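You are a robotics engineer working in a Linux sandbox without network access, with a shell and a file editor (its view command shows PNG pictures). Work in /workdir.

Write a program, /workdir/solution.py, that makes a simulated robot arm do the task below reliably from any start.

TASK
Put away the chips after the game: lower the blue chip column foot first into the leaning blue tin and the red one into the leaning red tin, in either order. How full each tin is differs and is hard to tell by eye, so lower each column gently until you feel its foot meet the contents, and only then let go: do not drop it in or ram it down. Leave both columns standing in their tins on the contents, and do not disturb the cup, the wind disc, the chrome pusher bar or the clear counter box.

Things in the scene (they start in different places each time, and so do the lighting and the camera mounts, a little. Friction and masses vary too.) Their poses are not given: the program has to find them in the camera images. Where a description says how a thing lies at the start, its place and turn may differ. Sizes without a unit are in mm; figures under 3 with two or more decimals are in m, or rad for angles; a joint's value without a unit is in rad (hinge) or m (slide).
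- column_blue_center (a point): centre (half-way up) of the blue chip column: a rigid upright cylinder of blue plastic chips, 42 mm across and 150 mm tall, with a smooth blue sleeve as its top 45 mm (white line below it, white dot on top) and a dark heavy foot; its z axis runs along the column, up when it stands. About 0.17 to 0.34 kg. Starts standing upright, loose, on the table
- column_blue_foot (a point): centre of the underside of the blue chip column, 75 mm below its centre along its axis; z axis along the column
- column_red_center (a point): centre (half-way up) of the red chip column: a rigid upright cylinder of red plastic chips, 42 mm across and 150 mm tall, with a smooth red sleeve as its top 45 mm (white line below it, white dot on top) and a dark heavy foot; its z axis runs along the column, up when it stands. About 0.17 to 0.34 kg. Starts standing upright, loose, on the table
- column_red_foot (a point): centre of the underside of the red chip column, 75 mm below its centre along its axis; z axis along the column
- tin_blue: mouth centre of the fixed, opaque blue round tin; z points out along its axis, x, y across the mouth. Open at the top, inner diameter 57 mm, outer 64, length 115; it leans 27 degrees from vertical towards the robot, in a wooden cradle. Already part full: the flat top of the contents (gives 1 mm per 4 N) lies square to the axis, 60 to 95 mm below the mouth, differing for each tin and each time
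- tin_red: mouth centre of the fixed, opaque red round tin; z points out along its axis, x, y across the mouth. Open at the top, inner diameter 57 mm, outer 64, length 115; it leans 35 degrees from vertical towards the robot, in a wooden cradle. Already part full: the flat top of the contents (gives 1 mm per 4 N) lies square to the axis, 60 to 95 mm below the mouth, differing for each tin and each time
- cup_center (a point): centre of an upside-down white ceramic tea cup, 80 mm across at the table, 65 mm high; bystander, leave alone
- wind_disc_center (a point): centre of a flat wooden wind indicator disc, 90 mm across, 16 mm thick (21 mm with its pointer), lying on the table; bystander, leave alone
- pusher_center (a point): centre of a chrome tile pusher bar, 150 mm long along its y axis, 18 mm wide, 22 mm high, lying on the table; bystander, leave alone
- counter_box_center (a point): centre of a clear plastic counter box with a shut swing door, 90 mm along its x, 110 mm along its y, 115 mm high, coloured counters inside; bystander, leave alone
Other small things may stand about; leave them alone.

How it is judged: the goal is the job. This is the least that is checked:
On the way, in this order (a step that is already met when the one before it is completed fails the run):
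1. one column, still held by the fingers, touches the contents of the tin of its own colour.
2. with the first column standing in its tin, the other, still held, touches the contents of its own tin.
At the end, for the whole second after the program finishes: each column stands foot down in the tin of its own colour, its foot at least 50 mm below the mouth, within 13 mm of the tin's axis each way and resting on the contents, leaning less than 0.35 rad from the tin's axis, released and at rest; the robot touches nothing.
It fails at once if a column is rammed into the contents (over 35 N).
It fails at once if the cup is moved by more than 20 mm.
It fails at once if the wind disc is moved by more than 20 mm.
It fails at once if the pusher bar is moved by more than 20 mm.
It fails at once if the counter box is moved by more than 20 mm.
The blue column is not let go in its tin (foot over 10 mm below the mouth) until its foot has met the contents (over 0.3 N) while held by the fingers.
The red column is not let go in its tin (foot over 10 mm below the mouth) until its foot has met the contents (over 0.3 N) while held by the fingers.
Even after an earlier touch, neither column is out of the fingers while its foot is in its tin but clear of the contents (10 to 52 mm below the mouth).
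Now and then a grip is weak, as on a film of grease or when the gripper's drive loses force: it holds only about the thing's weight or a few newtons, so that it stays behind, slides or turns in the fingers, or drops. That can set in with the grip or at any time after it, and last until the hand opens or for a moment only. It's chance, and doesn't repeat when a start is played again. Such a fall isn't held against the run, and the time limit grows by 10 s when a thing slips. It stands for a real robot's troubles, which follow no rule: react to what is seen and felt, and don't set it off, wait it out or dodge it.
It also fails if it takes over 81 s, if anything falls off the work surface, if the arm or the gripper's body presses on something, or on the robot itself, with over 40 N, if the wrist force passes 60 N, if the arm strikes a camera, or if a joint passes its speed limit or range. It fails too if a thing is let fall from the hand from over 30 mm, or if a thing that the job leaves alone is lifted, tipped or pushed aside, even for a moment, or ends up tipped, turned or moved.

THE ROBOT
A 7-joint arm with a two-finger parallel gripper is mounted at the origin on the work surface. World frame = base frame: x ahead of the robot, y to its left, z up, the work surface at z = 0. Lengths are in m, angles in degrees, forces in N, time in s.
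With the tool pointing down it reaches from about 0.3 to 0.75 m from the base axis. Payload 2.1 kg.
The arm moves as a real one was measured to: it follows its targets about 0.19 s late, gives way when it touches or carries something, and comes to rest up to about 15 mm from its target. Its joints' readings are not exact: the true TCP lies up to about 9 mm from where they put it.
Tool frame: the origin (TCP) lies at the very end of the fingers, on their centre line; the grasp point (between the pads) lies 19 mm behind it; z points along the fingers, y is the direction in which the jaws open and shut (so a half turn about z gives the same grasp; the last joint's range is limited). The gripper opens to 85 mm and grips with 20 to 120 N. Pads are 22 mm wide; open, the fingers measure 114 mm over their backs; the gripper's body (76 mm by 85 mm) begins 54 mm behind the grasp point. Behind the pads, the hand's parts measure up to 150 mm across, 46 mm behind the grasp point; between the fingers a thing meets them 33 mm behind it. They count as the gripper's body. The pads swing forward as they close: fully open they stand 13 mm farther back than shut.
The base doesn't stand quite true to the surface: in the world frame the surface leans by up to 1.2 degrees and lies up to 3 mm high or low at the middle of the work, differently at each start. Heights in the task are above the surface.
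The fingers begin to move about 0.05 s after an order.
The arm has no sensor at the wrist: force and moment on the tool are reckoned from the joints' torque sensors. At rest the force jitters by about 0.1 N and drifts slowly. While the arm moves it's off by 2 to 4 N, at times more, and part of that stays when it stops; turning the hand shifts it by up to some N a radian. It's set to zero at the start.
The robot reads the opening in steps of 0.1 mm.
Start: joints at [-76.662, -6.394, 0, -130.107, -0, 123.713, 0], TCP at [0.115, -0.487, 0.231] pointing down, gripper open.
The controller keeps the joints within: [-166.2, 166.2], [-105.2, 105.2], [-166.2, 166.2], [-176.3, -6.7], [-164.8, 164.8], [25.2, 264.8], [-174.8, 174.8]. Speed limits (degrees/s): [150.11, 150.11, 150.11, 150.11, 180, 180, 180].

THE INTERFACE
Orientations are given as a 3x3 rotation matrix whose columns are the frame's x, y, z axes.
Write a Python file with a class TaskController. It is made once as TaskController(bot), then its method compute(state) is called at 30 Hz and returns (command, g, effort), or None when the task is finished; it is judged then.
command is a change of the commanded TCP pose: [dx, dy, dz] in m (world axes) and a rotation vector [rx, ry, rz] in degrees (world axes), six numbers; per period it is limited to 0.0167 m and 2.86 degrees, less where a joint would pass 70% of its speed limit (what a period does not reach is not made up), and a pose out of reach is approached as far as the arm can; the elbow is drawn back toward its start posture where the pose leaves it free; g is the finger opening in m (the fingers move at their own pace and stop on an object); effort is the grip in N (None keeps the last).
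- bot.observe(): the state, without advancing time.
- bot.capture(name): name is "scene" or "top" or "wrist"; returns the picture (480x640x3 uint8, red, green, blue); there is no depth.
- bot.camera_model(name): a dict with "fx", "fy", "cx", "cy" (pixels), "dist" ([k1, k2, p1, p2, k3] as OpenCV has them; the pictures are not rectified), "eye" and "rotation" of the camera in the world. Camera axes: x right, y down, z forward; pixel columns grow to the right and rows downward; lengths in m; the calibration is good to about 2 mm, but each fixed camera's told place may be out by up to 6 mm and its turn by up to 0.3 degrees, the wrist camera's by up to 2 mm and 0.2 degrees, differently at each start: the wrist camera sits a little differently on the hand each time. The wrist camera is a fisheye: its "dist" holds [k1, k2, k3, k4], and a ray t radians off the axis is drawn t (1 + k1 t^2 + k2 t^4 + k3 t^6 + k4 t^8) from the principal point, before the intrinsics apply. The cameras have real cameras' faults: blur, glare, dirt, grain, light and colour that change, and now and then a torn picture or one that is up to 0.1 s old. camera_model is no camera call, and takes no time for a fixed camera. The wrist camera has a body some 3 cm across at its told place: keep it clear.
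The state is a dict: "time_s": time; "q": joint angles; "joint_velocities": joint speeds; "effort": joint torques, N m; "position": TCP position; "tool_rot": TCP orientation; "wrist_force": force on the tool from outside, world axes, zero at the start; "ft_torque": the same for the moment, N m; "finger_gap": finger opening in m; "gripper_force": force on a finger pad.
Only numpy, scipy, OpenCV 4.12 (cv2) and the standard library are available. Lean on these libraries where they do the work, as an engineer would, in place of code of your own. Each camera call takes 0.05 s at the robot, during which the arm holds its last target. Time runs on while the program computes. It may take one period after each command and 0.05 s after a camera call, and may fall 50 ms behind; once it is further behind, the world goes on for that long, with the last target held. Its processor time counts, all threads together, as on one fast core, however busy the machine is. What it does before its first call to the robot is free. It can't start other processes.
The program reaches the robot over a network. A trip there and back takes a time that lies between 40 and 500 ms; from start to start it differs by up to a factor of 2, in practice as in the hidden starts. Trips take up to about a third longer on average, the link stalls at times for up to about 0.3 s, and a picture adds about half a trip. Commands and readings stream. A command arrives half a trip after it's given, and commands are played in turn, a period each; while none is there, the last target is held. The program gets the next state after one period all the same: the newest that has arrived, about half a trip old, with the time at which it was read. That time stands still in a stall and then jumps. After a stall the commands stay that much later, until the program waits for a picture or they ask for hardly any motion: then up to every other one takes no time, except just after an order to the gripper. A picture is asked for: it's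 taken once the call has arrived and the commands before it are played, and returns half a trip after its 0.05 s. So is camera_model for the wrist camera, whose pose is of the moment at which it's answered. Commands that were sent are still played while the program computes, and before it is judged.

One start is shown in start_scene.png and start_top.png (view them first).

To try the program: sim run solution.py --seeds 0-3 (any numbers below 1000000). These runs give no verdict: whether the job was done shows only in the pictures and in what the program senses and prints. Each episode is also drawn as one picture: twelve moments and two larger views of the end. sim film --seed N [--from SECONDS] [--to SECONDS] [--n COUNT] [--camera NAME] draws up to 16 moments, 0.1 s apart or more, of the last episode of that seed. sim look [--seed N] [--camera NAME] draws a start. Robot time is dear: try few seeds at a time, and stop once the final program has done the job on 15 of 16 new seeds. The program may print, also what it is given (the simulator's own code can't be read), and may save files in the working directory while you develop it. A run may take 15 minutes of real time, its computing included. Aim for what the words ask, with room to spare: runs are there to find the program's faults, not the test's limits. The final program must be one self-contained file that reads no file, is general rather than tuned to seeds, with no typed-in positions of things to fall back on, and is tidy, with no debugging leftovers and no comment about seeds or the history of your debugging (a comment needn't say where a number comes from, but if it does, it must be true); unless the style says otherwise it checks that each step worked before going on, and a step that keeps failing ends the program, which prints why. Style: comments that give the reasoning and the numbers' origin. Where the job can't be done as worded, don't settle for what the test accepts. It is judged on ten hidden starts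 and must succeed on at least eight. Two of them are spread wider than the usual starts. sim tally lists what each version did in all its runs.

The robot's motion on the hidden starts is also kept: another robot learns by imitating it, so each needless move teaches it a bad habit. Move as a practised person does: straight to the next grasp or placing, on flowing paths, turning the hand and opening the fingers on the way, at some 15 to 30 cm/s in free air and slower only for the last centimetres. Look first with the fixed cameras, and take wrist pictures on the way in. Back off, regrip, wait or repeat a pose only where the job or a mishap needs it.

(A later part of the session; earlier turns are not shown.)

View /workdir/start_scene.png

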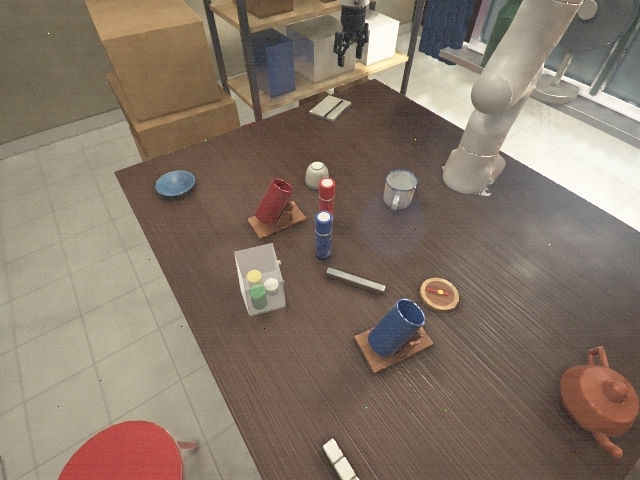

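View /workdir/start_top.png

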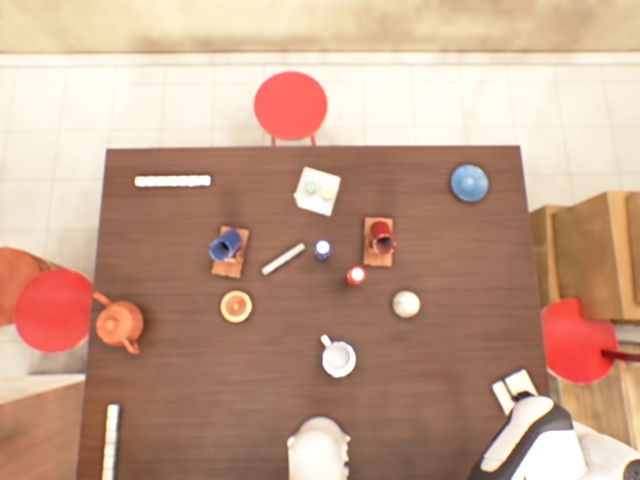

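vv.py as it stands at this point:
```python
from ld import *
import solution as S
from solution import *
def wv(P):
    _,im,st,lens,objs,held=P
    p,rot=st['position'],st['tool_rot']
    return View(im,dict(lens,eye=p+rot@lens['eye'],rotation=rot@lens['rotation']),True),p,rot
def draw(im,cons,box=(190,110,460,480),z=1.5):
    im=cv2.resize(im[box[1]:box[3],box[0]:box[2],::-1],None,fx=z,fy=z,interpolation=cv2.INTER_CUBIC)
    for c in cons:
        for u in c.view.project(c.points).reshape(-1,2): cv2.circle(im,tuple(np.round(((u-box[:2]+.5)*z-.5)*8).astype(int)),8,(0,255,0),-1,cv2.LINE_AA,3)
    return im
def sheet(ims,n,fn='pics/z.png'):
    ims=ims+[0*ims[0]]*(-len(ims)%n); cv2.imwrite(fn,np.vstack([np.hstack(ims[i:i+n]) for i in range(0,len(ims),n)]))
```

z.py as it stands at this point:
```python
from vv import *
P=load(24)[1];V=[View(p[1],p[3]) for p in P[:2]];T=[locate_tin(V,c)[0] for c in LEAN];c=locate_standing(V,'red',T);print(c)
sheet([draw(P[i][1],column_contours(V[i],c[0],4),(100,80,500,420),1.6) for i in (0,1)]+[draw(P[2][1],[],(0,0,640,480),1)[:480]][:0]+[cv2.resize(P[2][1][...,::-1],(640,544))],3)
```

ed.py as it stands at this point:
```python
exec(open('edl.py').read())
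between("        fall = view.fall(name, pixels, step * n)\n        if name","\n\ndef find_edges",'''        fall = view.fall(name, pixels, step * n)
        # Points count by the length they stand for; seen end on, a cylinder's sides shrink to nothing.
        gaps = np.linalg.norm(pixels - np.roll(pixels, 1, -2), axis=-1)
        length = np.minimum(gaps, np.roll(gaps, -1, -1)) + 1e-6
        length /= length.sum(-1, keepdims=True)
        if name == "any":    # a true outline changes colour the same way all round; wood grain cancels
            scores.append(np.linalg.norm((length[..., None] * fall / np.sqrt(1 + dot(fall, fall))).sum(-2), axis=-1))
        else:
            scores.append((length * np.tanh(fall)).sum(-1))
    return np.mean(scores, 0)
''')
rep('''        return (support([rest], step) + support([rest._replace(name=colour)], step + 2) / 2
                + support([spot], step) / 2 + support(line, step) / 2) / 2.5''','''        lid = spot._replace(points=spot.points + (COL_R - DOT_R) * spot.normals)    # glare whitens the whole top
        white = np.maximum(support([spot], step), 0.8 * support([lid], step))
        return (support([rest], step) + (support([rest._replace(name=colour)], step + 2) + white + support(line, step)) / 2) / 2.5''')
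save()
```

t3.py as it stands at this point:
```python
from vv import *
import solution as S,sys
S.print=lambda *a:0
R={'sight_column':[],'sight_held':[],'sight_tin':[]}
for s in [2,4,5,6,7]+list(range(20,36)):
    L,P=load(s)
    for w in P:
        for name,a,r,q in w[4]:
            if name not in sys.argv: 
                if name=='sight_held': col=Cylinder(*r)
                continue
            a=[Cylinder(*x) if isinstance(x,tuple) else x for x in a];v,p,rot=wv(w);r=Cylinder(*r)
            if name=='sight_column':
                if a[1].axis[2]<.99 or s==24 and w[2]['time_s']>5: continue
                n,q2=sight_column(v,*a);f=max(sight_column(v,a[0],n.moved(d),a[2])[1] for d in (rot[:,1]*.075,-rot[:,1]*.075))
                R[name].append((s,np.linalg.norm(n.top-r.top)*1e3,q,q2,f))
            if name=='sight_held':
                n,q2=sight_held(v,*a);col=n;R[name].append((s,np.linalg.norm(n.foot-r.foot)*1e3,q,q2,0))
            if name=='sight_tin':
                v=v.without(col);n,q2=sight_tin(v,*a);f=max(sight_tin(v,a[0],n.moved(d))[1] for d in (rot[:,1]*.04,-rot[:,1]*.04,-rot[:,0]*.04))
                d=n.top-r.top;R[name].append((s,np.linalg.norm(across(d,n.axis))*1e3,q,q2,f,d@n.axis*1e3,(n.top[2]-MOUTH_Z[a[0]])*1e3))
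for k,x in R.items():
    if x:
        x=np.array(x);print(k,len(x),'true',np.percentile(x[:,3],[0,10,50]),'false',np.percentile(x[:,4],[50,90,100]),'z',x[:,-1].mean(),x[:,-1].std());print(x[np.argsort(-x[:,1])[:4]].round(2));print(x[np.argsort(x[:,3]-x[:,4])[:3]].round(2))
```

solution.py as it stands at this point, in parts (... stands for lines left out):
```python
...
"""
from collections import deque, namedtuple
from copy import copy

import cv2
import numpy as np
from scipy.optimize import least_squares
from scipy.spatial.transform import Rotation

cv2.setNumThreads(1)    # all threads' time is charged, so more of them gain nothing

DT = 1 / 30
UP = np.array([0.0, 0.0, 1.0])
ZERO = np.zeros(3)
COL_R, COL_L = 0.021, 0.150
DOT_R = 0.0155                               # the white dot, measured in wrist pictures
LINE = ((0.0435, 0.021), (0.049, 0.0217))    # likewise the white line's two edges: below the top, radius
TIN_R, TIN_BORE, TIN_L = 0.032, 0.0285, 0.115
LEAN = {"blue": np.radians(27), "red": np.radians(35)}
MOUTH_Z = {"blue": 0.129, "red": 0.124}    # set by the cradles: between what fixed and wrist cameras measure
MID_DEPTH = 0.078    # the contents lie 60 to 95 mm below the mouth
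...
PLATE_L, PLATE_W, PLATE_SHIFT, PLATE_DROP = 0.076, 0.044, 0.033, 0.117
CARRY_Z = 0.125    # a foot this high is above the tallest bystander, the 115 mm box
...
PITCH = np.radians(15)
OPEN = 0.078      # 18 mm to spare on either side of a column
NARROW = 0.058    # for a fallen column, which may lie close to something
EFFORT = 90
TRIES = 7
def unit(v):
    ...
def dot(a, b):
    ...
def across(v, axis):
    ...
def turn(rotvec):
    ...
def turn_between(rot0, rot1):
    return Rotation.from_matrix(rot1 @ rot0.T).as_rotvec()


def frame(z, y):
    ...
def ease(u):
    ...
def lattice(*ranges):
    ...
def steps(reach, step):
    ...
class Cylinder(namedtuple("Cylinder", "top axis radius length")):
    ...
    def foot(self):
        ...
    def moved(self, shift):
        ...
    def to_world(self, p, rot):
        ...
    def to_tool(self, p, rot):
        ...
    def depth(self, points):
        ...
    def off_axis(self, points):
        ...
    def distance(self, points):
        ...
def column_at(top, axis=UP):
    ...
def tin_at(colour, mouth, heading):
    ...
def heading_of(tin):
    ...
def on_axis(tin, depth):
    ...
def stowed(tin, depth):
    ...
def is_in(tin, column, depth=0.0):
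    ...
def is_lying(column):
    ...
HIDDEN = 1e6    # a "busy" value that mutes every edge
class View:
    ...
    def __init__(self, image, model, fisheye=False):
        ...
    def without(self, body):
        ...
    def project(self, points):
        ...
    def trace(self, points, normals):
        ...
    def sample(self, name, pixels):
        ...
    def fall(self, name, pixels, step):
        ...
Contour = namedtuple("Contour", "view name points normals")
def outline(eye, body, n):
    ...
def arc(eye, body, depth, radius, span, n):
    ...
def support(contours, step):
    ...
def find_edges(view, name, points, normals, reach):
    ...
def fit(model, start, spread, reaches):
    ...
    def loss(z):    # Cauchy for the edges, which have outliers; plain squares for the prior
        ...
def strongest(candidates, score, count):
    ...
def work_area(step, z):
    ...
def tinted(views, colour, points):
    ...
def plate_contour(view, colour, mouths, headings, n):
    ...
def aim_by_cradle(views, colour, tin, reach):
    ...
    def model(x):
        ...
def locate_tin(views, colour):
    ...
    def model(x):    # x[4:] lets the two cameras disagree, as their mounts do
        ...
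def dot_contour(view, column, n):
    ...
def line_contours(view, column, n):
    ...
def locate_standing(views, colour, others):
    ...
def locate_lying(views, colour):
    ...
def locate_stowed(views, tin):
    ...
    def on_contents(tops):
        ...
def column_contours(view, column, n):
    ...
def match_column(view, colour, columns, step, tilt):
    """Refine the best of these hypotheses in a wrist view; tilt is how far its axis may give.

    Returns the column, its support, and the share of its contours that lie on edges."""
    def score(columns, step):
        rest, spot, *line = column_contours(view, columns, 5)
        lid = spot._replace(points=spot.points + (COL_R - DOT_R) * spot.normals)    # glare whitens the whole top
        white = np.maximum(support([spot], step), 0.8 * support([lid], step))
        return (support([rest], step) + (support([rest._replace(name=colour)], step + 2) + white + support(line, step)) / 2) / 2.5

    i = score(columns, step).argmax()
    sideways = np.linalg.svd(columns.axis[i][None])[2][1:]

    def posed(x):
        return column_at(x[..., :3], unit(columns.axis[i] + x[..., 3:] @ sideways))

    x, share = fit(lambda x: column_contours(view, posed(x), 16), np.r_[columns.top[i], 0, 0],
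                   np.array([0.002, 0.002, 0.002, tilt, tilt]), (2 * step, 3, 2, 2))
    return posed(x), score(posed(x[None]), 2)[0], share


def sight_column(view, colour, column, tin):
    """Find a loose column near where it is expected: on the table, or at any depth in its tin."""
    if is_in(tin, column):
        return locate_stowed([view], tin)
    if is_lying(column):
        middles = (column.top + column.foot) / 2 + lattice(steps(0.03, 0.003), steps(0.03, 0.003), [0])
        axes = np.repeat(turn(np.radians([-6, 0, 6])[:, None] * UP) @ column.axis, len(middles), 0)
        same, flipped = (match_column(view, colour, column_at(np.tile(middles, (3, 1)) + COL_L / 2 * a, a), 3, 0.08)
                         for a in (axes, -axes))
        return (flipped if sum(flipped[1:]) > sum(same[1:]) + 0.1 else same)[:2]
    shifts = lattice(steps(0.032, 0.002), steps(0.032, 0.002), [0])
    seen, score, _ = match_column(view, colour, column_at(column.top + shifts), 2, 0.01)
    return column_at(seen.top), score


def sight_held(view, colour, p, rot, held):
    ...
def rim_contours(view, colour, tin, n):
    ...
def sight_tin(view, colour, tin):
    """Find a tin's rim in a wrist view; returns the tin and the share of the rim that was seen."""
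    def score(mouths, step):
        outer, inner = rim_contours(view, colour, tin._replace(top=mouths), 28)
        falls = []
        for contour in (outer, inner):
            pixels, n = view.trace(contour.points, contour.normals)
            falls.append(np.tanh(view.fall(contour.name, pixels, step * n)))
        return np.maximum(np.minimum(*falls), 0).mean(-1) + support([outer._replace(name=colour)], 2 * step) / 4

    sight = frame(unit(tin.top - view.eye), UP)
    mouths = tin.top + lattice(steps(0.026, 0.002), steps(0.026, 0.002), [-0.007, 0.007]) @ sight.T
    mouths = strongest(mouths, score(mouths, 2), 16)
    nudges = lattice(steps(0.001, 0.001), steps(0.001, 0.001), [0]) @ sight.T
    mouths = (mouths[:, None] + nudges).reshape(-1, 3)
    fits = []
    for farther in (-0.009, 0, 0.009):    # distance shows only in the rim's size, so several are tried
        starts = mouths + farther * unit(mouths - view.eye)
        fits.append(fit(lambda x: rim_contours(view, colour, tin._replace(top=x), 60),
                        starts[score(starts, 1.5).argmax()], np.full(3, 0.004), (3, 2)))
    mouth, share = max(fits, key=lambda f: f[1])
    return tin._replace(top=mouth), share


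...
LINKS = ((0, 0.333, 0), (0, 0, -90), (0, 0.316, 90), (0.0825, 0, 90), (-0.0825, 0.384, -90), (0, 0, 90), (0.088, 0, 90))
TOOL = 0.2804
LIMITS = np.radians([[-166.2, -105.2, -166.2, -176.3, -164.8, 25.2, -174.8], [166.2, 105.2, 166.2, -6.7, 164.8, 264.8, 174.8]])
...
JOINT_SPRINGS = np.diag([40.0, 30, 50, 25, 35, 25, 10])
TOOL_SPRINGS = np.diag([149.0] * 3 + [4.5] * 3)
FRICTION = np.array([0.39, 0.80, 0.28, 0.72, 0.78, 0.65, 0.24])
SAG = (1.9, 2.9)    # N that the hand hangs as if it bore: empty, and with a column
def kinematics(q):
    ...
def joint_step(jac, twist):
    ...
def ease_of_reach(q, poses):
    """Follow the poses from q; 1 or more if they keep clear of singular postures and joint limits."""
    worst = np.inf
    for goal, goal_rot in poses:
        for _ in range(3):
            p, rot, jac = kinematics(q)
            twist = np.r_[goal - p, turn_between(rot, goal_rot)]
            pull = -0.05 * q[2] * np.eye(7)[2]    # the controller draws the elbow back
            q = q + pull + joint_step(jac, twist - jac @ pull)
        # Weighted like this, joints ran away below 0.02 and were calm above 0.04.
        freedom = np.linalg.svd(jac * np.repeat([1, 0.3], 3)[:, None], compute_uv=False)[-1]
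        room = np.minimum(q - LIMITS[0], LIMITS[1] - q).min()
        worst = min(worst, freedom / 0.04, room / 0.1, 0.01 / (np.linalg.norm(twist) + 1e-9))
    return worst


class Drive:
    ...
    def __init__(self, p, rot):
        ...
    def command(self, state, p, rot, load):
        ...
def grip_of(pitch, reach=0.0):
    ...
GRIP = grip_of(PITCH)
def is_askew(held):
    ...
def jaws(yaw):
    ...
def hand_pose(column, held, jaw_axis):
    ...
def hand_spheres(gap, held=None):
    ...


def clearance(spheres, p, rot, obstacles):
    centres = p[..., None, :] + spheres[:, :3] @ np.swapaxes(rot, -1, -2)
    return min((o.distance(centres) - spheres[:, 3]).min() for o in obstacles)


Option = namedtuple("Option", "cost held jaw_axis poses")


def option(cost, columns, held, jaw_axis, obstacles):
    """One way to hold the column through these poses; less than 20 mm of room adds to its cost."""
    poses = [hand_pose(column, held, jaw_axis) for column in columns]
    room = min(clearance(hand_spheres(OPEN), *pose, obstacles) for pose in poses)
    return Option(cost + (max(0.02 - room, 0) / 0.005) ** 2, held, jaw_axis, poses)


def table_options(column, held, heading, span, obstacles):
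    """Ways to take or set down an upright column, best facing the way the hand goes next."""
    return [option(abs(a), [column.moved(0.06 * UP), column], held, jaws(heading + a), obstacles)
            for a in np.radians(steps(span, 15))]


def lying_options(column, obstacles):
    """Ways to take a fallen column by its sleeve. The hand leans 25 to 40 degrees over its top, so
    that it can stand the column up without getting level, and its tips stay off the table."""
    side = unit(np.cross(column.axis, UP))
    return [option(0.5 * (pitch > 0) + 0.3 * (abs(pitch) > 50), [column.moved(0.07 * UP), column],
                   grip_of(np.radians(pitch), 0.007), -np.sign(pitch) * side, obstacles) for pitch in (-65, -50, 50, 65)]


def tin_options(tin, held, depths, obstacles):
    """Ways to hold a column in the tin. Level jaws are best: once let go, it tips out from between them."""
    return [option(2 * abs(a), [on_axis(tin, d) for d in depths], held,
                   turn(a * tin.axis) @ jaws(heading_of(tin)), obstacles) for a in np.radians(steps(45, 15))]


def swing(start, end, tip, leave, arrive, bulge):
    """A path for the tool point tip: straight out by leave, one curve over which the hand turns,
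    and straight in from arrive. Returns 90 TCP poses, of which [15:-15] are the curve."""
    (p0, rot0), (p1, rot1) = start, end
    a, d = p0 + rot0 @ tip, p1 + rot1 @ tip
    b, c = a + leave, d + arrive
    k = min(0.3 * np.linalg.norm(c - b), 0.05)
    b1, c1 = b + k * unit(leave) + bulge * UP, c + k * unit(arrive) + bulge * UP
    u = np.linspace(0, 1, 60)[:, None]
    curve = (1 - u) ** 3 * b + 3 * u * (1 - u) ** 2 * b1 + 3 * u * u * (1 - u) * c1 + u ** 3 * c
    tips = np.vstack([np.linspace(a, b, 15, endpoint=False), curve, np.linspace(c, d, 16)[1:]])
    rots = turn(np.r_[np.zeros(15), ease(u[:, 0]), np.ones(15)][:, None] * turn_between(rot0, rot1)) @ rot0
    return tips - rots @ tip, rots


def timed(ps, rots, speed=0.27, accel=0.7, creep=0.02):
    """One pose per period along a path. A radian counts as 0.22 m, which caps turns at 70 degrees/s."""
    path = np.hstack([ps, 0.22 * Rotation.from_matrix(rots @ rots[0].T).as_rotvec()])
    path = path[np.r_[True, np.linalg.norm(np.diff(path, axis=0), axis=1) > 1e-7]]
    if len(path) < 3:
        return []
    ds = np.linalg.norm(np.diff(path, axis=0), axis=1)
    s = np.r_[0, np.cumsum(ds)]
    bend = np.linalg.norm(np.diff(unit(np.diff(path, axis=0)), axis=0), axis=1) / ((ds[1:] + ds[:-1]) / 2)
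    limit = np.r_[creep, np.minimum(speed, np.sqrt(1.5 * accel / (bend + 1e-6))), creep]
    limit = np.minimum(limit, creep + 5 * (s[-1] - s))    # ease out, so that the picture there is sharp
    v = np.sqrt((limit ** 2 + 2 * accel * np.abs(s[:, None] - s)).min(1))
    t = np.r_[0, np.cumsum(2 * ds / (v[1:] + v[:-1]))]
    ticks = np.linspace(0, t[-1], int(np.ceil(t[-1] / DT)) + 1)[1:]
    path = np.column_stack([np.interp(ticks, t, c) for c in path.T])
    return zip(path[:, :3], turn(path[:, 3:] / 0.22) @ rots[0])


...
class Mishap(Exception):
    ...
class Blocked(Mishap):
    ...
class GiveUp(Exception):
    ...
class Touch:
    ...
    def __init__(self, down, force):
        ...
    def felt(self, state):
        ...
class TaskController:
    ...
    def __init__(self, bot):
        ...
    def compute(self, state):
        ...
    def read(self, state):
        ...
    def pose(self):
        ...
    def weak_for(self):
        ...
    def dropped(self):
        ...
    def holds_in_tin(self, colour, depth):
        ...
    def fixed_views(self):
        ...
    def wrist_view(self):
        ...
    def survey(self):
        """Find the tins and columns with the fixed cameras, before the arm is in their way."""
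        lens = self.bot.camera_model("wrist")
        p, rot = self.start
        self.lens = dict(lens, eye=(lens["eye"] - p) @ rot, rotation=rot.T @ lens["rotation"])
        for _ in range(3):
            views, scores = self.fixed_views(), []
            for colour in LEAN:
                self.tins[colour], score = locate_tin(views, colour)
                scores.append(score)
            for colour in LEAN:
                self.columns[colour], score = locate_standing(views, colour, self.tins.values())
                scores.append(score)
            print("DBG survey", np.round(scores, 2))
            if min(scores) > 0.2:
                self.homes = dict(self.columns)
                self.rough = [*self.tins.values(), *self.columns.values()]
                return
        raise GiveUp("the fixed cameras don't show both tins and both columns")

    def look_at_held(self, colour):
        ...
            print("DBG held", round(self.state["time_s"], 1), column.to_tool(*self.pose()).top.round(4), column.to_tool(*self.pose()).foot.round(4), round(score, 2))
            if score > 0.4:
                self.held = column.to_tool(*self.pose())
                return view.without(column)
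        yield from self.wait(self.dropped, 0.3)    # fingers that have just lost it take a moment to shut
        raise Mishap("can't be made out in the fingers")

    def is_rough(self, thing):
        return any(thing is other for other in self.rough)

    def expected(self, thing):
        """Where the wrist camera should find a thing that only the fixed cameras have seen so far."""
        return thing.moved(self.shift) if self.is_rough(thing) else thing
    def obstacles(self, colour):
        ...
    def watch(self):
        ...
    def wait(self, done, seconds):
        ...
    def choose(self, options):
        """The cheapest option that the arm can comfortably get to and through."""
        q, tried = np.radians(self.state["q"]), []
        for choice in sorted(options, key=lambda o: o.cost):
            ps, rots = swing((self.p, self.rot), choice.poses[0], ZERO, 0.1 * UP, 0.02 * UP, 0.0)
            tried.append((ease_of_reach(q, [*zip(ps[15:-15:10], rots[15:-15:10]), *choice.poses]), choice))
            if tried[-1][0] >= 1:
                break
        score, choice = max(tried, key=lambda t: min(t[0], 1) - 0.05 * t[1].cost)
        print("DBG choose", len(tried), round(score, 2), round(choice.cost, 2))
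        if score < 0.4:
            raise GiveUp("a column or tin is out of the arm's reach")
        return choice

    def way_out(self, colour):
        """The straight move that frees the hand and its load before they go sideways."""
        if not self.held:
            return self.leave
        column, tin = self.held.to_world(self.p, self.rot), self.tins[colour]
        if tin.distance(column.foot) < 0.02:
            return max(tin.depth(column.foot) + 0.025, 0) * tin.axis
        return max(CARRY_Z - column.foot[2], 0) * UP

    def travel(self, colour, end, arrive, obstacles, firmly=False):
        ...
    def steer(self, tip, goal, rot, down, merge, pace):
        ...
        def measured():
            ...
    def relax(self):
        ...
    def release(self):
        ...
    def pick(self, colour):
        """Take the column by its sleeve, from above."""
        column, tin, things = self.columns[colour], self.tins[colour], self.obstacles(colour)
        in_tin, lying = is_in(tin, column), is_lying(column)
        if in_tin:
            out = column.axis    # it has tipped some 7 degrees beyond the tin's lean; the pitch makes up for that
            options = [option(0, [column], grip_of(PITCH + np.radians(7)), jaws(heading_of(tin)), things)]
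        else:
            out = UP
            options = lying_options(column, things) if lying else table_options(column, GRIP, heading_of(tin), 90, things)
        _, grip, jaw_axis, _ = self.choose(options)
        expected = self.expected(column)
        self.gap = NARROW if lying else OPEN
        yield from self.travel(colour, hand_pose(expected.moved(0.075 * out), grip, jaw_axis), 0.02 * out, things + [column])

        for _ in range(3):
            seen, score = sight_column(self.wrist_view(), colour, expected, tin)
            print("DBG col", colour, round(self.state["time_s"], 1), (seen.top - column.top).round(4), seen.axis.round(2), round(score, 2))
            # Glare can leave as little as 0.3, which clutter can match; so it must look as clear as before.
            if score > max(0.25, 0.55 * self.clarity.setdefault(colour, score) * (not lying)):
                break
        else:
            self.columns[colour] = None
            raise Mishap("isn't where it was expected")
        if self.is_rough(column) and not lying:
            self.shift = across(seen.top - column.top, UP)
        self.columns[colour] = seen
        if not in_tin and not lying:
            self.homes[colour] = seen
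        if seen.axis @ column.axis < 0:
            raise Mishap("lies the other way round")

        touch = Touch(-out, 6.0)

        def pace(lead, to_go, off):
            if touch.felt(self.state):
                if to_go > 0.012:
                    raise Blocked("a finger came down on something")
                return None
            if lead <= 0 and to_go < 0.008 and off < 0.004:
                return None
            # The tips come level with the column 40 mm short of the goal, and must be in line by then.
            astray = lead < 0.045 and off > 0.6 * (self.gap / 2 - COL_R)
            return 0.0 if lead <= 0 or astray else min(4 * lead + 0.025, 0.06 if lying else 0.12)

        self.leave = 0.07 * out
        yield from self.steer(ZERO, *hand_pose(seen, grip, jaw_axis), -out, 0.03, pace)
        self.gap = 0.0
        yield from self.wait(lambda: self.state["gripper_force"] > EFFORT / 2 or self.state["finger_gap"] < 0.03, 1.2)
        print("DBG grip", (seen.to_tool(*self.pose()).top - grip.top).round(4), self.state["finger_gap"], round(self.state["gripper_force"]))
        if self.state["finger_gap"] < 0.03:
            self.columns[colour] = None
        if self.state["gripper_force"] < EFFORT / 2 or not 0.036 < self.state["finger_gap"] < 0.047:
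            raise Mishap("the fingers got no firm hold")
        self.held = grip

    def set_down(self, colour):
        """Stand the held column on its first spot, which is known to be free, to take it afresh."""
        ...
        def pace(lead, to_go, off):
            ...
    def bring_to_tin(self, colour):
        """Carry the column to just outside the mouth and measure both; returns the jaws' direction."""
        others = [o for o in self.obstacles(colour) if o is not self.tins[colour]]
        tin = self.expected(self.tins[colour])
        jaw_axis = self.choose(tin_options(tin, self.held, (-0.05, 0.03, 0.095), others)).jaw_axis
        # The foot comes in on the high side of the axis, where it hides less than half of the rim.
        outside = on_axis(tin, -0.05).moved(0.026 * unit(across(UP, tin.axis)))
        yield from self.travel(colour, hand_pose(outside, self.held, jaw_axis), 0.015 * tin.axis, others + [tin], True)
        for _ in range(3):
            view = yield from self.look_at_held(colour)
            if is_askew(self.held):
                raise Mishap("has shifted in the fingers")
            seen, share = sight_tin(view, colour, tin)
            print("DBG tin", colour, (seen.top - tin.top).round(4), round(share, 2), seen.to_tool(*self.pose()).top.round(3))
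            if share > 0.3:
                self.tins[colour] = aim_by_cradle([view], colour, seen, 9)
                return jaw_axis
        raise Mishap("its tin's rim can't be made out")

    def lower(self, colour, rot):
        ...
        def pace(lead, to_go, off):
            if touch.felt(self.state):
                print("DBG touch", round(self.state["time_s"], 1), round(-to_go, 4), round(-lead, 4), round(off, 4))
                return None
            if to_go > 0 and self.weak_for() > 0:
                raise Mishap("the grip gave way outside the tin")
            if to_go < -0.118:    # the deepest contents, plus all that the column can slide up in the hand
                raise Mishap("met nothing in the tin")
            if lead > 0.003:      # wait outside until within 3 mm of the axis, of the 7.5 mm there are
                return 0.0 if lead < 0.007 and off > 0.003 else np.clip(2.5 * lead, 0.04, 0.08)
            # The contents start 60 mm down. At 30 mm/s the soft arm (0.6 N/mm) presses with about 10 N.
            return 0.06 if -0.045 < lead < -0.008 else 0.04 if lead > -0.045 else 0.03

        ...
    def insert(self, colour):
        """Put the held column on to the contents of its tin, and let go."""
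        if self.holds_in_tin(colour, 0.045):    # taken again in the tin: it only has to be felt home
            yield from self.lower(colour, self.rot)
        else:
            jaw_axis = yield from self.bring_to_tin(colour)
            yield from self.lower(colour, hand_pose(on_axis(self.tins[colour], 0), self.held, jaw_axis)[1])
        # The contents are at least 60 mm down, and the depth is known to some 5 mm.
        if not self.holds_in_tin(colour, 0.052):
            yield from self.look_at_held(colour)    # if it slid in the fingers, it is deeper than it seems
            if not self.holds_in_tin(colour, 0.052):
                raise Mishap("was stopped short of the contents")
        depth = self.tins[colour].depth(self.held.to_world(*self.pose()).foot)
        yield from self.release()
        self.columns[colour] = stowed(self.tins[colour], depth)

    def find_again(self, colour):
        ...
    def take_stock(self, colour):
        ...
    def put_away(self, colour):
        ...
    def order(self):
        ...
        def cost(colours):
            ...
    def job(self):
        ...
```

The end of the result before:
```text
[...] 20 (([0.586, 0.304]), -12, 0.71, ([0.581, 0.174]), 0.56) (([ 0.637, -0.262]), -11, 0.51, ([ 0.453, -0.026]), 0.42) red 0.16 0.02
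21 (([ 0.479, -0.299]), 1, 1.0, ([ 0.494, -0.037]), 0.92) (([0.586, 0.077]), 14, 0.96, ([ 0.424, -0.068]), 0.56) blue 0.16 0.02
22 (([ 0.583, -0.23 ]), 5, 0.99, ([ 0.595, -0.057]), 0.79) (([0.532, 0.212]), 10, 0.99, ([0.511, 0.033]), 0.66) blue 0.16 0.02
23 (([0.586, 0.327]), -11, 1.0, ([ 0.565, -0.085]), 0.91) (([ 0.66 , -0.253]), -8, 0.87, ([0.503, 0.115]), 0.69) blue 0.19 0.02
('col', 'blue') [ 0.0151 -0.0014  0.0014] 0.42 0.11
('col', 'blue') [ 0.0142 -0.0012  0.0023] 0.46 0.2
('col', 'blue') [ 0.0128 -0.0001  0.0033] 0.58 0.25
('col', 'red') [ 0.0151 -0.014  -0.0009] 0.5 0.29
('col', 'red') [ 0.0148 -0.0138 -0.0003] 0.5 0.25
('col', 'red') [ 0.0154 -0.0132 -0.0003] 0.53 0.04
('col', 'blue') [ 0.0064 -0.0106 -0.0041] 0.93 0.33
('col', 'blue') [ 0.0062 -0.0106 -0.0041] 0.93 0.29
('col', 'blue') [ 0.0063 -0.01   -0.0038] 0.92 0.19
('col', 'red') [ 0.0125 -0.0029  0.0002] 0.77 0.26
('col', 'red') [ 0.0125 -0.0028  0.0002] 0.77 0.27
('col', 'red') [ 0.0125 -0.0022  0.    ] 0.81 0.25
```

```bash
cd /workdir; cat > z.py <<'E'
from vv import *
import solution as S
w=load(24)[1][2];v,p,rot=wv(w);c=Cylinder(*w[4][0][1][1]);print(c.top)
T=c.top+lattice(steps(.04,.002),steps(.04,.002),steps(.012,.004));cs=column_at(T)
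rest,spot,*line=column_contours(v,cs,5);lid=spot._replace(points=spot.points + (COL_R - DOT_R) * spot.normals)
A=np.array([support([rest],2),support([rest._replace(name='red')],4),support([spot],2),support([lid],2),support(line,2)])
for k in range(5): i=A[k].argmax();print(k,T[i]-c.top,A[:,i])
O=[]
for s in [2,4,5,6,7]+list(range(20,36)):
    for w in load(s)[1]:
        for name,a,r,q in w[4]:
            if name=='sight_held': col=Cylinder(*r)
            if name=='sight_tin':
                v,p,rot=wv(w);v=v.without(col);n=Cylinder(*r);o=[]
                for t in [n]+[sight_tin(v,a[0],n.moved(d))[0] for d in (rot[:,1]*.04,-rot[:,1]*.04,-rot[:,0]*.04)]:
                    ou,inn=rim_contours(v,a[0],t,48)
                    o.append([support([ou],1.5),support([inn],1.5),support([ou._replace(name=a[0])],2),support([inn._replace(name=a[0])],2),support([ou._replace(name='any')],1.5),support([inn._replace(name='any')],1.5)])
                O.append(o)
O=np.array(O)
for nm,w in [(k,np.eye(6)[k]) for k in range(6)]+[('o+t',np.array([1,0,1,0,0,0])/2),('o+t+any',np.array([1,0,1,0,1,0])/3),('all',np.array([1,1,1,1,1,0])/5),('t',np.array([0,0,1,1,1,0])/3)]:
    x=O@w;print(nm,np.percentile(x[:,0],[0,10,50]).round(2),np.percentile(x[:,1:].max(1),[50,90,100]).round(2),(x[:,0]-x[:,1:].max(1)).min().round(2))
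E
python3 z.py
```

```text
[ 0.5303 -0.2051  0.15  ]
0 [-0.02   0.022  0.012] [ 0.679   0.7037  0.055  -0.1475 -0.0588]
1 [-0.02   0.02   0.008] [0.6676 0.7251 0.324  0.107  0.0083]
2 [ 0.004 -0.008  0.012] [ 0.1558 -0.019   0.8702  0.3868 -0.0325]
3 [ 0.004 -0.014 -0.012] [ 0.4867 -0.3401  0.4147  0.8433  0.3411]
4 [ 0.006 -0.012 -0.004] [ 0.4131 -0.1     0.4773  0.5621  0.7509]
0 [0.46 0.53 0.65] [0.29 0.41 0.49] 0.12
1 [0.02 0.19 0.46] [0.3  0.42 0.46] -0.24
2 [-0.5  -0.02  0.43] [0.06 0.22 0.3 ] -0.51
3 [-0.22  0.01  0.31] [0.11 0.19 0.23] -0.27
4 [0.24 0.39 0.54] [0.23 0.4  0.47] -0.11
5 [0.24 0.29 0.39] [0.2  0.29 0.31] 0.02
o+t [0.07 0.32 0.52] [0.14 0.22 0.32] -0.09
o+t+any [0.22 0.36 0.52] [0.18 0.25 0.37] 0.01
all [0.2  0.32 0.46] [0.15 0.2  0.21] 0.09
t [-0.07  0.26  0.44] [0.1  0.15 0.23] -0.12
```

```bash
cd /workdir; cat > ed.py <<'E'
exec(open('edl.py').read())
between("    def score(columns, step):","    sideways =",'''    def score(columns, step, n):
        rest, spot, *line = column_contours(view, columns, n)
        lid = spot._replace(points=spot.points + (COL_R - DOT_R) * spot.normals)
        # Glare takes the colour away and whitens the whole top; neither speaks against a pose.
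        tint = np.maximum(support([rest._replace(name=colour)], step + 2), 0)
        white = np.maximum(support([spot], step), 0.8 * support([lid], step))
        return 0.4 * support([rest], step) + 0.2 * (tint + white + support(line, step))

    few = np.argsort(-score(columns, step, 5))[:60]
    i = few[score(column_at(columns.top[few], columns.axis[few]), step, 16).argmax()]
''')
rep("score(posed(x[None]), 2)[0]","score(posed(x[None]), 2, 16)[0]")
rep('''    mouth, share = max(fits, key=lambda f: f[1])
    return tin._replace(top=mouth), share
''','''    tin = tin._replace(top=max(fits, key=lambda f: f[1])[0])
    outer, inner = rim_contours(view, colour, tin, 48)
    return tin, (support([outer], 1.5) + 2 * support([inner, outer._replace(name="any"), outer._replace(name=colour),
                                                      inner._replace(name=colour)], 1.5)) / 3
''')
rep("returns the tin and the share of the rim that was seen.","returns the tin and its support.")
rep("steps(0.032, 0.002), steps(0.032, 0.002), [0])","steps(0.03, 0.002), steps(0.03, 0.002), [0])")
save()
E
python3 ed.py; python3 t3.py sight_column sight_held sight_tin;  python3 t1.py 2>/dev/null| grep "^('col"
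```

```text
sight_column 43 true [0.3157 0.6615 0.8127] false [0.1914 0.2498 0.3059] z 0.20349002345201475 0.03733713737194895
[[24.   41.52  0.57  0.32  0.28]
 [22.    0.16  0.78  0.83  0.21]
 [ 2.    0.14  0.89  0.87  0.17]
 [34.    0.13  0.82  0.82  0.18]]
[[24.   41.52  0.57  0.32  0.28]
 [29.    0.07  0.55  0.67  0.31]
 [27.    0.    0.52  0.62  0.22]]
sight_held 44 true [0.6075 0.7497 0.8113] false [0. 0. 0.] z 0.0 0.0
[[ 4.    2.94  0.81  0.79  0.  ]
 [ 2.    1.66  0.87  0.84  0.  ]
 [33.    1.34  0.85  0.86  0.  ]
 [20.    0.35  0.93  0.94  0.  ]]
[[28.    0.    0.47  0.61  0.  ]
 [26.    0.    0.65  0.67  0.  ]
 [ 6.    0.24  0.63  0.72  0.  ]]
sight_tin 40 true [0.2589 0.3451 0.4685] false [0.1572 0.2301 0.2528] z 1.1286090120945182 5.137701185330467
[[ 4.    0.35  0.45  0.35  0.15 -3.48 -1.05]
 [ 5.    0.22  0.49  0.53  0.24 -2.8  -6.45]
 [ 7.    0.14  0.57  0.41  0.18  1.86  2.83]
 [ 2.    0.12  0.49  0.47  0.23 -0.98 -1.81]]
[[ 26.     0.     0.4    0.31   0.22   0.   -12.67]
 [ 25.     0.     0.46   0.3    0.17   0.    -5.8 ]
 [ 23.     0.     0.57   0.28   0.14   0.    10.01]]
('col', 'blue') [ 0.0151 -0.0014  0.0014] 0.43 0.17
('col', 'blue') [ 0.0134 -0.0011  0.0033] 0.47 0.16
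('col', 'blue') [ 0.0128 -0.0001  0.0033] 0.57 0.23
('col', 'red') [ 0.0151 -0.014  -0.0009] 0.52 0.17
('col', 'red') [ 0.0148 -0.0138 -0.0003] 0.54 0.21
('col', 'red') [ 0.0154 -0.0132 -0.0003] 0.57 0.19
('col', 'blue') [ 0.0064 -0.0106 -0.0041] 0.93 0.23
('col', 'blue') [ 0.0062 -0.0106 -0.0041] 0.93 0.19
('col', 'blue') [ 0.0063 -0.01   -0.0038] 0.92 0.17
('col', 'red') [ 0.0125 -0.0029  0.0002] 0.78 0.14
('col', 'red') [ 0.0125 -0.0028  0.0002] 0.78 0.15
('col', 'red') [ 0.0125 -0.0022  0.    ] 0.82 0.12
```

```bash
cd /workdir; cat > ed.py <<'E'
exec(open('edl.py').read())
rep("import Rotation","import Rotation, Slerp")
rep('''def swing(start''','''def tilt_and_yaw(p, rot):
    """An orientation as a yaw and then a tilt from straight down. The yaw is kept within half a turn
    of the arm's own direction, so that blending two yaws never winds the last joint past its stop."""
    tilt = unit(np.cross(-UP, rot[:, 2])) * np.arccos(np.clip(-rot[2, 2], -1, 1))
    x, bearing = turn(-tilt) @ rot[:, 0], np.arctan2(p[1], p[0])
    return np.r_[tilt, bearing + np.angle((x[0] + 1j * x[1]) * np.exp(-1j * bearing))]


def swing(start''')
rep('''    rots = turn(np.r_[np.zeros(15), ease(u[:, 0]), np.ones(15)][:, None] * turn_between(rot0, rot1)) @ rot0
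''','''    share = np.r_[np.zeros(15), ease(u[:, 0]), np.ones(15)][:, None]
    angles = (1 - share) * tilt_and_yaw(p0, rot0) + share * tilt_and_yaw(p1, rot1)
    rots = turn(angles[:, :3]) @ turn(angles[:, 3:] * UP) @ np.diag([1.0, -1, -1])
''')
between("    path = np.hstack([ps, 0.22","    limit = np.r_[creep",'''    moves = np.hstack([np.diff(ps, axis=0), 0.22 * turn_between(rots[:-1], rots[1:])])
    ds = np.linalg.norm(moves, axis=1)
    real = ds > 1e-7
    if real.sum() < 2:
        return []
    moves, ds, ps, rots = moves[real], ds[real], ps[np.r_[True, real]], rots[np.r_[True, real]]
    s = np.r_[0, np.cumsum(ds)]
    bend = np.linalg.norm(np.diff(unit(moves), axis=0), axis=1) / ((ds[1:] + ds[:-1]) / 2)
''')
between("    path = np.column_stack([np.interp(ticks","\n\n# ---",'''    return zip(np.column_stack([np.interp(ticks, t, c) for c in ps.T]),
               Slerp(t, Rotation.from_matrix(rots))(ticks).as_matrix())
''')
rep("rot1 @ rot0.T).as_rotvec()","rot1 @ np.swapaxes(rot0, -1, -2)).as_rotvec()")
between("def lying_options","\n\ndef tin_options",'''def lying_options(column, obstacles):
    """Ways to take a fallen column by its sleeve, with the fingertips kept off the table. The more
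    the hand leans over the column's top, the less near level it gets when it stands the column up."""
    side = unit(np.cross(column.axis, UP))
    return [option(abs(abs(pitch) - 55) / 30, [column.moved(0.07 * UP), column], grip_of(np.radians(pitch), 0.007),
                   -np.sign(pitch) * side, obstacles, NARROW) for pitch in (-65, -50, 50, 65, 80)]
''')
rep('Option = namedtuple("Option", "cost held jaw_axis poses")','Option = namedtuple("Option", "cost room held jaw_axis poses")')
rep("jaw_axis, obstacles):\n    \"\"\"One","jaw_axis, obstacles, gap=OPEN):\n    \"\"\"One")
rep("clearance(hand_spheres(OPEN), *pose","clearance(hand_spheres(gap), *pose")
rep("** 2, held, jaw_axis, poses)","** 2, room, held, jaw_axis, poses)")
rep("        _, grip, jaw_axis, _ = self.choose(options)","        _, _, grip, jaw_axis, _ = self.choose(options)")
between("        q, tried = np.radians","    def way_out",'''        q, tried = np.radians(self.state["q"]), []
        # The spheres stand out from the real hand by a few mm.
        for choice in sorted((o for o in options if o.room > -0.004), key=lambda o: o.cost):
            ps, rots = swing((self.p, self.rot), choice.poses[0], ZERO, 0.1 * UP, 0.02 * UP, 0.0)
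            reach = ease_of_reach(q, [*zip(ps[25:-15:7], rots[25:-15:7]), *choice.poses])
            if reach > 0.4:
                tried.append((min(reach, 1) - 0.05 * choice.cost, choice))
            if reach >= 1:
                break
        if not tried:
            raise GiveUp("there is no way for the hand that is both free and within reach")
        print("DBG choose", len(tried), round(reach, 2), round(max(tried, key=lambda t: t[0])[1].cost, 2))
        return max(tried, key=lambda t: t[0])[1]

''')
# shift only after a good grip; fall back on the nominal hold when the pads feel the column
rep('''        if self.is_rough(column) and not lying:
            self.shift = across(seen.top - column.top, UP)
''','')
rep('''        self.held = grip
''','''        self.held = grip
        if self.is_rough(column) and not lying:
            self.shift = across(seen.top - column.top, UP)
''')
rep('''        if not in_tin and not lying:
            self.homes[colour] = seen
''','')
rep('''        self.held = grip
''','''        self.held = grip
        if not in_tin and not lying:
            self.homes[colour] = seen
''')
between("        for _ in range(3):\n            view = self.wrist_view()\n            self.watch()","    def is_rough",'''        for _ in range(2):
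            view = self.wrist_view()
            self.watch()
            column, score = sight_held(view, colour, *self.pose(), self.held)
            print("DBG held", round(self.state["time_s"], 1), column.to_tool(*self.pose()).top.round(4), column.to_tool(*self.pose()).foot.round(4), round(score, 2))
            if score > 0.4:
                self.held = column.to_tool(*self.pose())
                break
        else:    # not to be seen: if the fingers stay apart it is there, and presumably as it was
            yield from self.wait(self.dropped, 0.3)
            self.watch()
        return view.without(self.held.to_world(*self.pose()))

''')
rep("seen, share = sight_tin","seen, score = sight_tin");rep("round(share, 2), seen.to_tool","round(score, 2), seen.to_tool");rep("if share > 0.3:","if score > 0.2:")
s=s.replace("holds_in_tin(colour, 0.052)","holds_in_tin(colour, 0.047)")
rep("the depth is known to some 5 mm.","the rim's distance is known to about a centimetre.")
rep("0.06 if -0.045 < lead < -0.008 else 0.04 if lead > -0.045 else 0.03","0.04 if lead > -0.008 else 0.06 if lead > -0.042 else 0.03")
save()
E
python3 ed.py; cat > t4.py <<'E'
from vv import *
import solution as S
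S.print=lambda *a:0
Q0=np.array([-76.662,-6.394,0,-130.107,0,123.713,0])
def follow(q,a,poses):
    ps,rots=swing(a,poses[0],ZERO,.1*UP,.02*UP,0)
    for g,gr in [*zip(ps[::2],rots[::2]),*poses]:
        for _ in range(2):
            p,rot,J=kinematics(q);pull=-.02*q[2]*np.eye(7)[2];q=q+pull+joint_step(J,np.r_[g-p,turn_between(rot,gr)]-J@pull)
    return q
rng=np.random.default_rng(0);far=[column_at(np.array([2.,0,0]))];res=[]
cases=[([.286,-.18],[-.94,-.34]),([.28,-.059],[-.98,.17]),([.229,.424],[-.94,.34]),([.452,-.321],[-.34,-.94])]+[([rng.uniform(.3,.65),rng.uniform(-.3,.3)],[np.cos(a),np.sin(a)]) for a in rng.uniform(0,6.28,50)]
for t,a in cases:
    o=TaskController.__new__(TaskController);q=np.radians(Q0);o.p,o.rot,_=kinematics(q);o.state={'q':Q0};st=0;home=column_at(np.array([.5,rng.uniform(-.12,.12),.15]));info=[]
    try:
        for f in (lambda c:lying_options(column_at(np.r_[t,.021],unit(np.r_[a,0])),far),lambda c:table_options(home,c.held,np.arctan2(o.rot[0,1],-o.rot[1,1]),165,far),lambda c:table_options(home,GRIP,0,90,far)):
            c=o.choose(f(c if st else None));q=follow(q,(o.p,o.rot),c.poses);o.p,o.rot=c.poses[-1];o.state={'q':np.degrees(q)};st+=1;info.append((round(np.degrees(np.arctan2(-c.held.axis[0],-c.held.axis[2]))),np.degrees(q).round().astype(int).tolist()))
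    except GiveUp: pass
    res.append(st)
    if st<3 or len(res)<5: print(np.round(t,2),np.round(a,2),st,info)
print(np.bincount(res))
E
python3 t4.py
```

```text
[ 0.29 -0.18] [-0.94 -0.34] 3 [(-65, [-44, 3, 13, -162, 95, 161, 37]), (-65, [-28, 1, 6, -156, 146, 135, -166]), (15, [-27, 9, 9, -129, 18, 133, 59])]
[ 0.28 -0.06] [-0.98  0.17] 0 []
[0.23 0.42] [-0.94  0.34] 0 []
[ 0.45 -0.32] [-0.34 -0.94] 3 [(-50, [-56, 37, 9, -109, 34, 120, 39]), (-50, [3, 29, 21, -107, -43, 91, 153]), (15, [-7, 14, 11, -121, -2, 120, 5])]
[ 0.44 -0.18] [ 0.85 -0.52] 2 [(-50, [-38, 39, 15, -103, -4, 101, 11]), (-50, [-105, -44, 101, -163, -14, 216, 62])]
[0.33 0.05] [-0.79 -0.62] 1 [(80, [-2, 4, 24, -165, 65, 177, -82])]
[0.37 0.27] [-0.96 -0.27] 0 []
[0.45 0.27] [1.   0.02] 2 [(-50, [-1, 49, 31, -94, -6, 100, 30]), (-50, [-115, -29, 113, -166, -8, 227, 35])]
[0.55 0.26] [-0.31  0.95] 2 [(65, [-92, -64, 118, -107, 40, 129, 83]), (65, [-155, -74, 104, -94, 85, 41, 11])]
[0.34 0.14] [-0.88  0.47] 0 []
[0.35 0.28] [-0.6 -0.8] 1 [(80, [2, 16, 30, -150, -32, 172, 9])]
[0.39 0.02] [ 0.99 -0.12] 2 [(-50, [-23, 30, 24, -123, -6, 110, 13]), (-50, [-105, -37, 106, -165, -8, 221, 48])]
[ 0.39 -0.15] [ 0.77 -0.64] 2 [(-50, [-41, 31, 15, -118, 2, 109, 14]), (-50, [-77, -49, 91, -158, -35, 187, 102])]
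[ 0.34 -0.13] [-0.63  0.78] 0 []
[0.51 0.03] [-0.9  -0.43] 1 [(-50, [-22, 22, 24, -136, 143, 165, 11])]
[ 5  3  5 41]
```

```bash
cd /workdir; cat > ed.py <<'E'
exec(open('edl.py').read())
rep("(-65, -50, 50, 65, 80)","(-80, -65, -50, 50, 65, 80, 92)")
rep("room / 0.1, 0.01 / (np.linalg.norm(twist) + 1e-9))","room / 0.1, (2.0 - abs(q[2])) / 1.0, 0.01 / (np.linalg.norm(twist) + 1e-9))")
rep("singular postures and joint limits.","singular postures and joint limits,\n    with the elbow swung out by less than a radian.")
save()
E
python3 ed.py; python3 t4.py | cut -c1-170
```

```text
[ 0.29 -0.18] [-0.94 -0.34] 3 [(-65, [-44, 3, 13, -162, 95, 161, 37]), (-65, [-28, 1, 6, -156, 146, 135, -166]), (15, [-27, 9, 9, -129, 18, 133, 59])]
[ 0.28 -0.06] [-0.98  0.17] 3 [(92, [-34, -3, 24, -171, 6, 167, -6]), (92, [7, 50, 22, -99, -70, 59, -23]), (15, [-10, 13, 6, -122, -3, 120, -2])]
[0.23 0.42] [-0.94  0.34] 0 []
[ 0.45 -0.32] [-0.34 -0.94] 3 [(-50, [-56, 37, 9, -109, 34, 120, 39]), (-50, [3, 29, 21, -107, -43, 91, 153]), (15, [-7, 14, 11, -121, -2, 120, 5])]
[ 0.44 -0.18] [ 0.85 -0.52] 2 [(-50, [-38, 39, 15, -103, -4, 101, 11]), (-50, [-48, 0, 43, -149, -108, 147, 141])]
[0.34 0.14] [-0.88  0.47] 1 [(92, [-25, 8, 41, -159, -15, 163, 57])]
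[0.35 0.28] [-0.6 -0.8] 1 [(80, [2, 16, 30, -150, -32, 172, 9])]
[0.31 0.14] [-0.59 -0.81] 1 [(92, [-10, 4, 32, -162, -13, 164, -19])]
[0.51 0.03] [-0.9  -0.43] 1 [(-50, [-22, 22, 24, -136, 143, 165, 11])]
[ 1  4  1 48]
```

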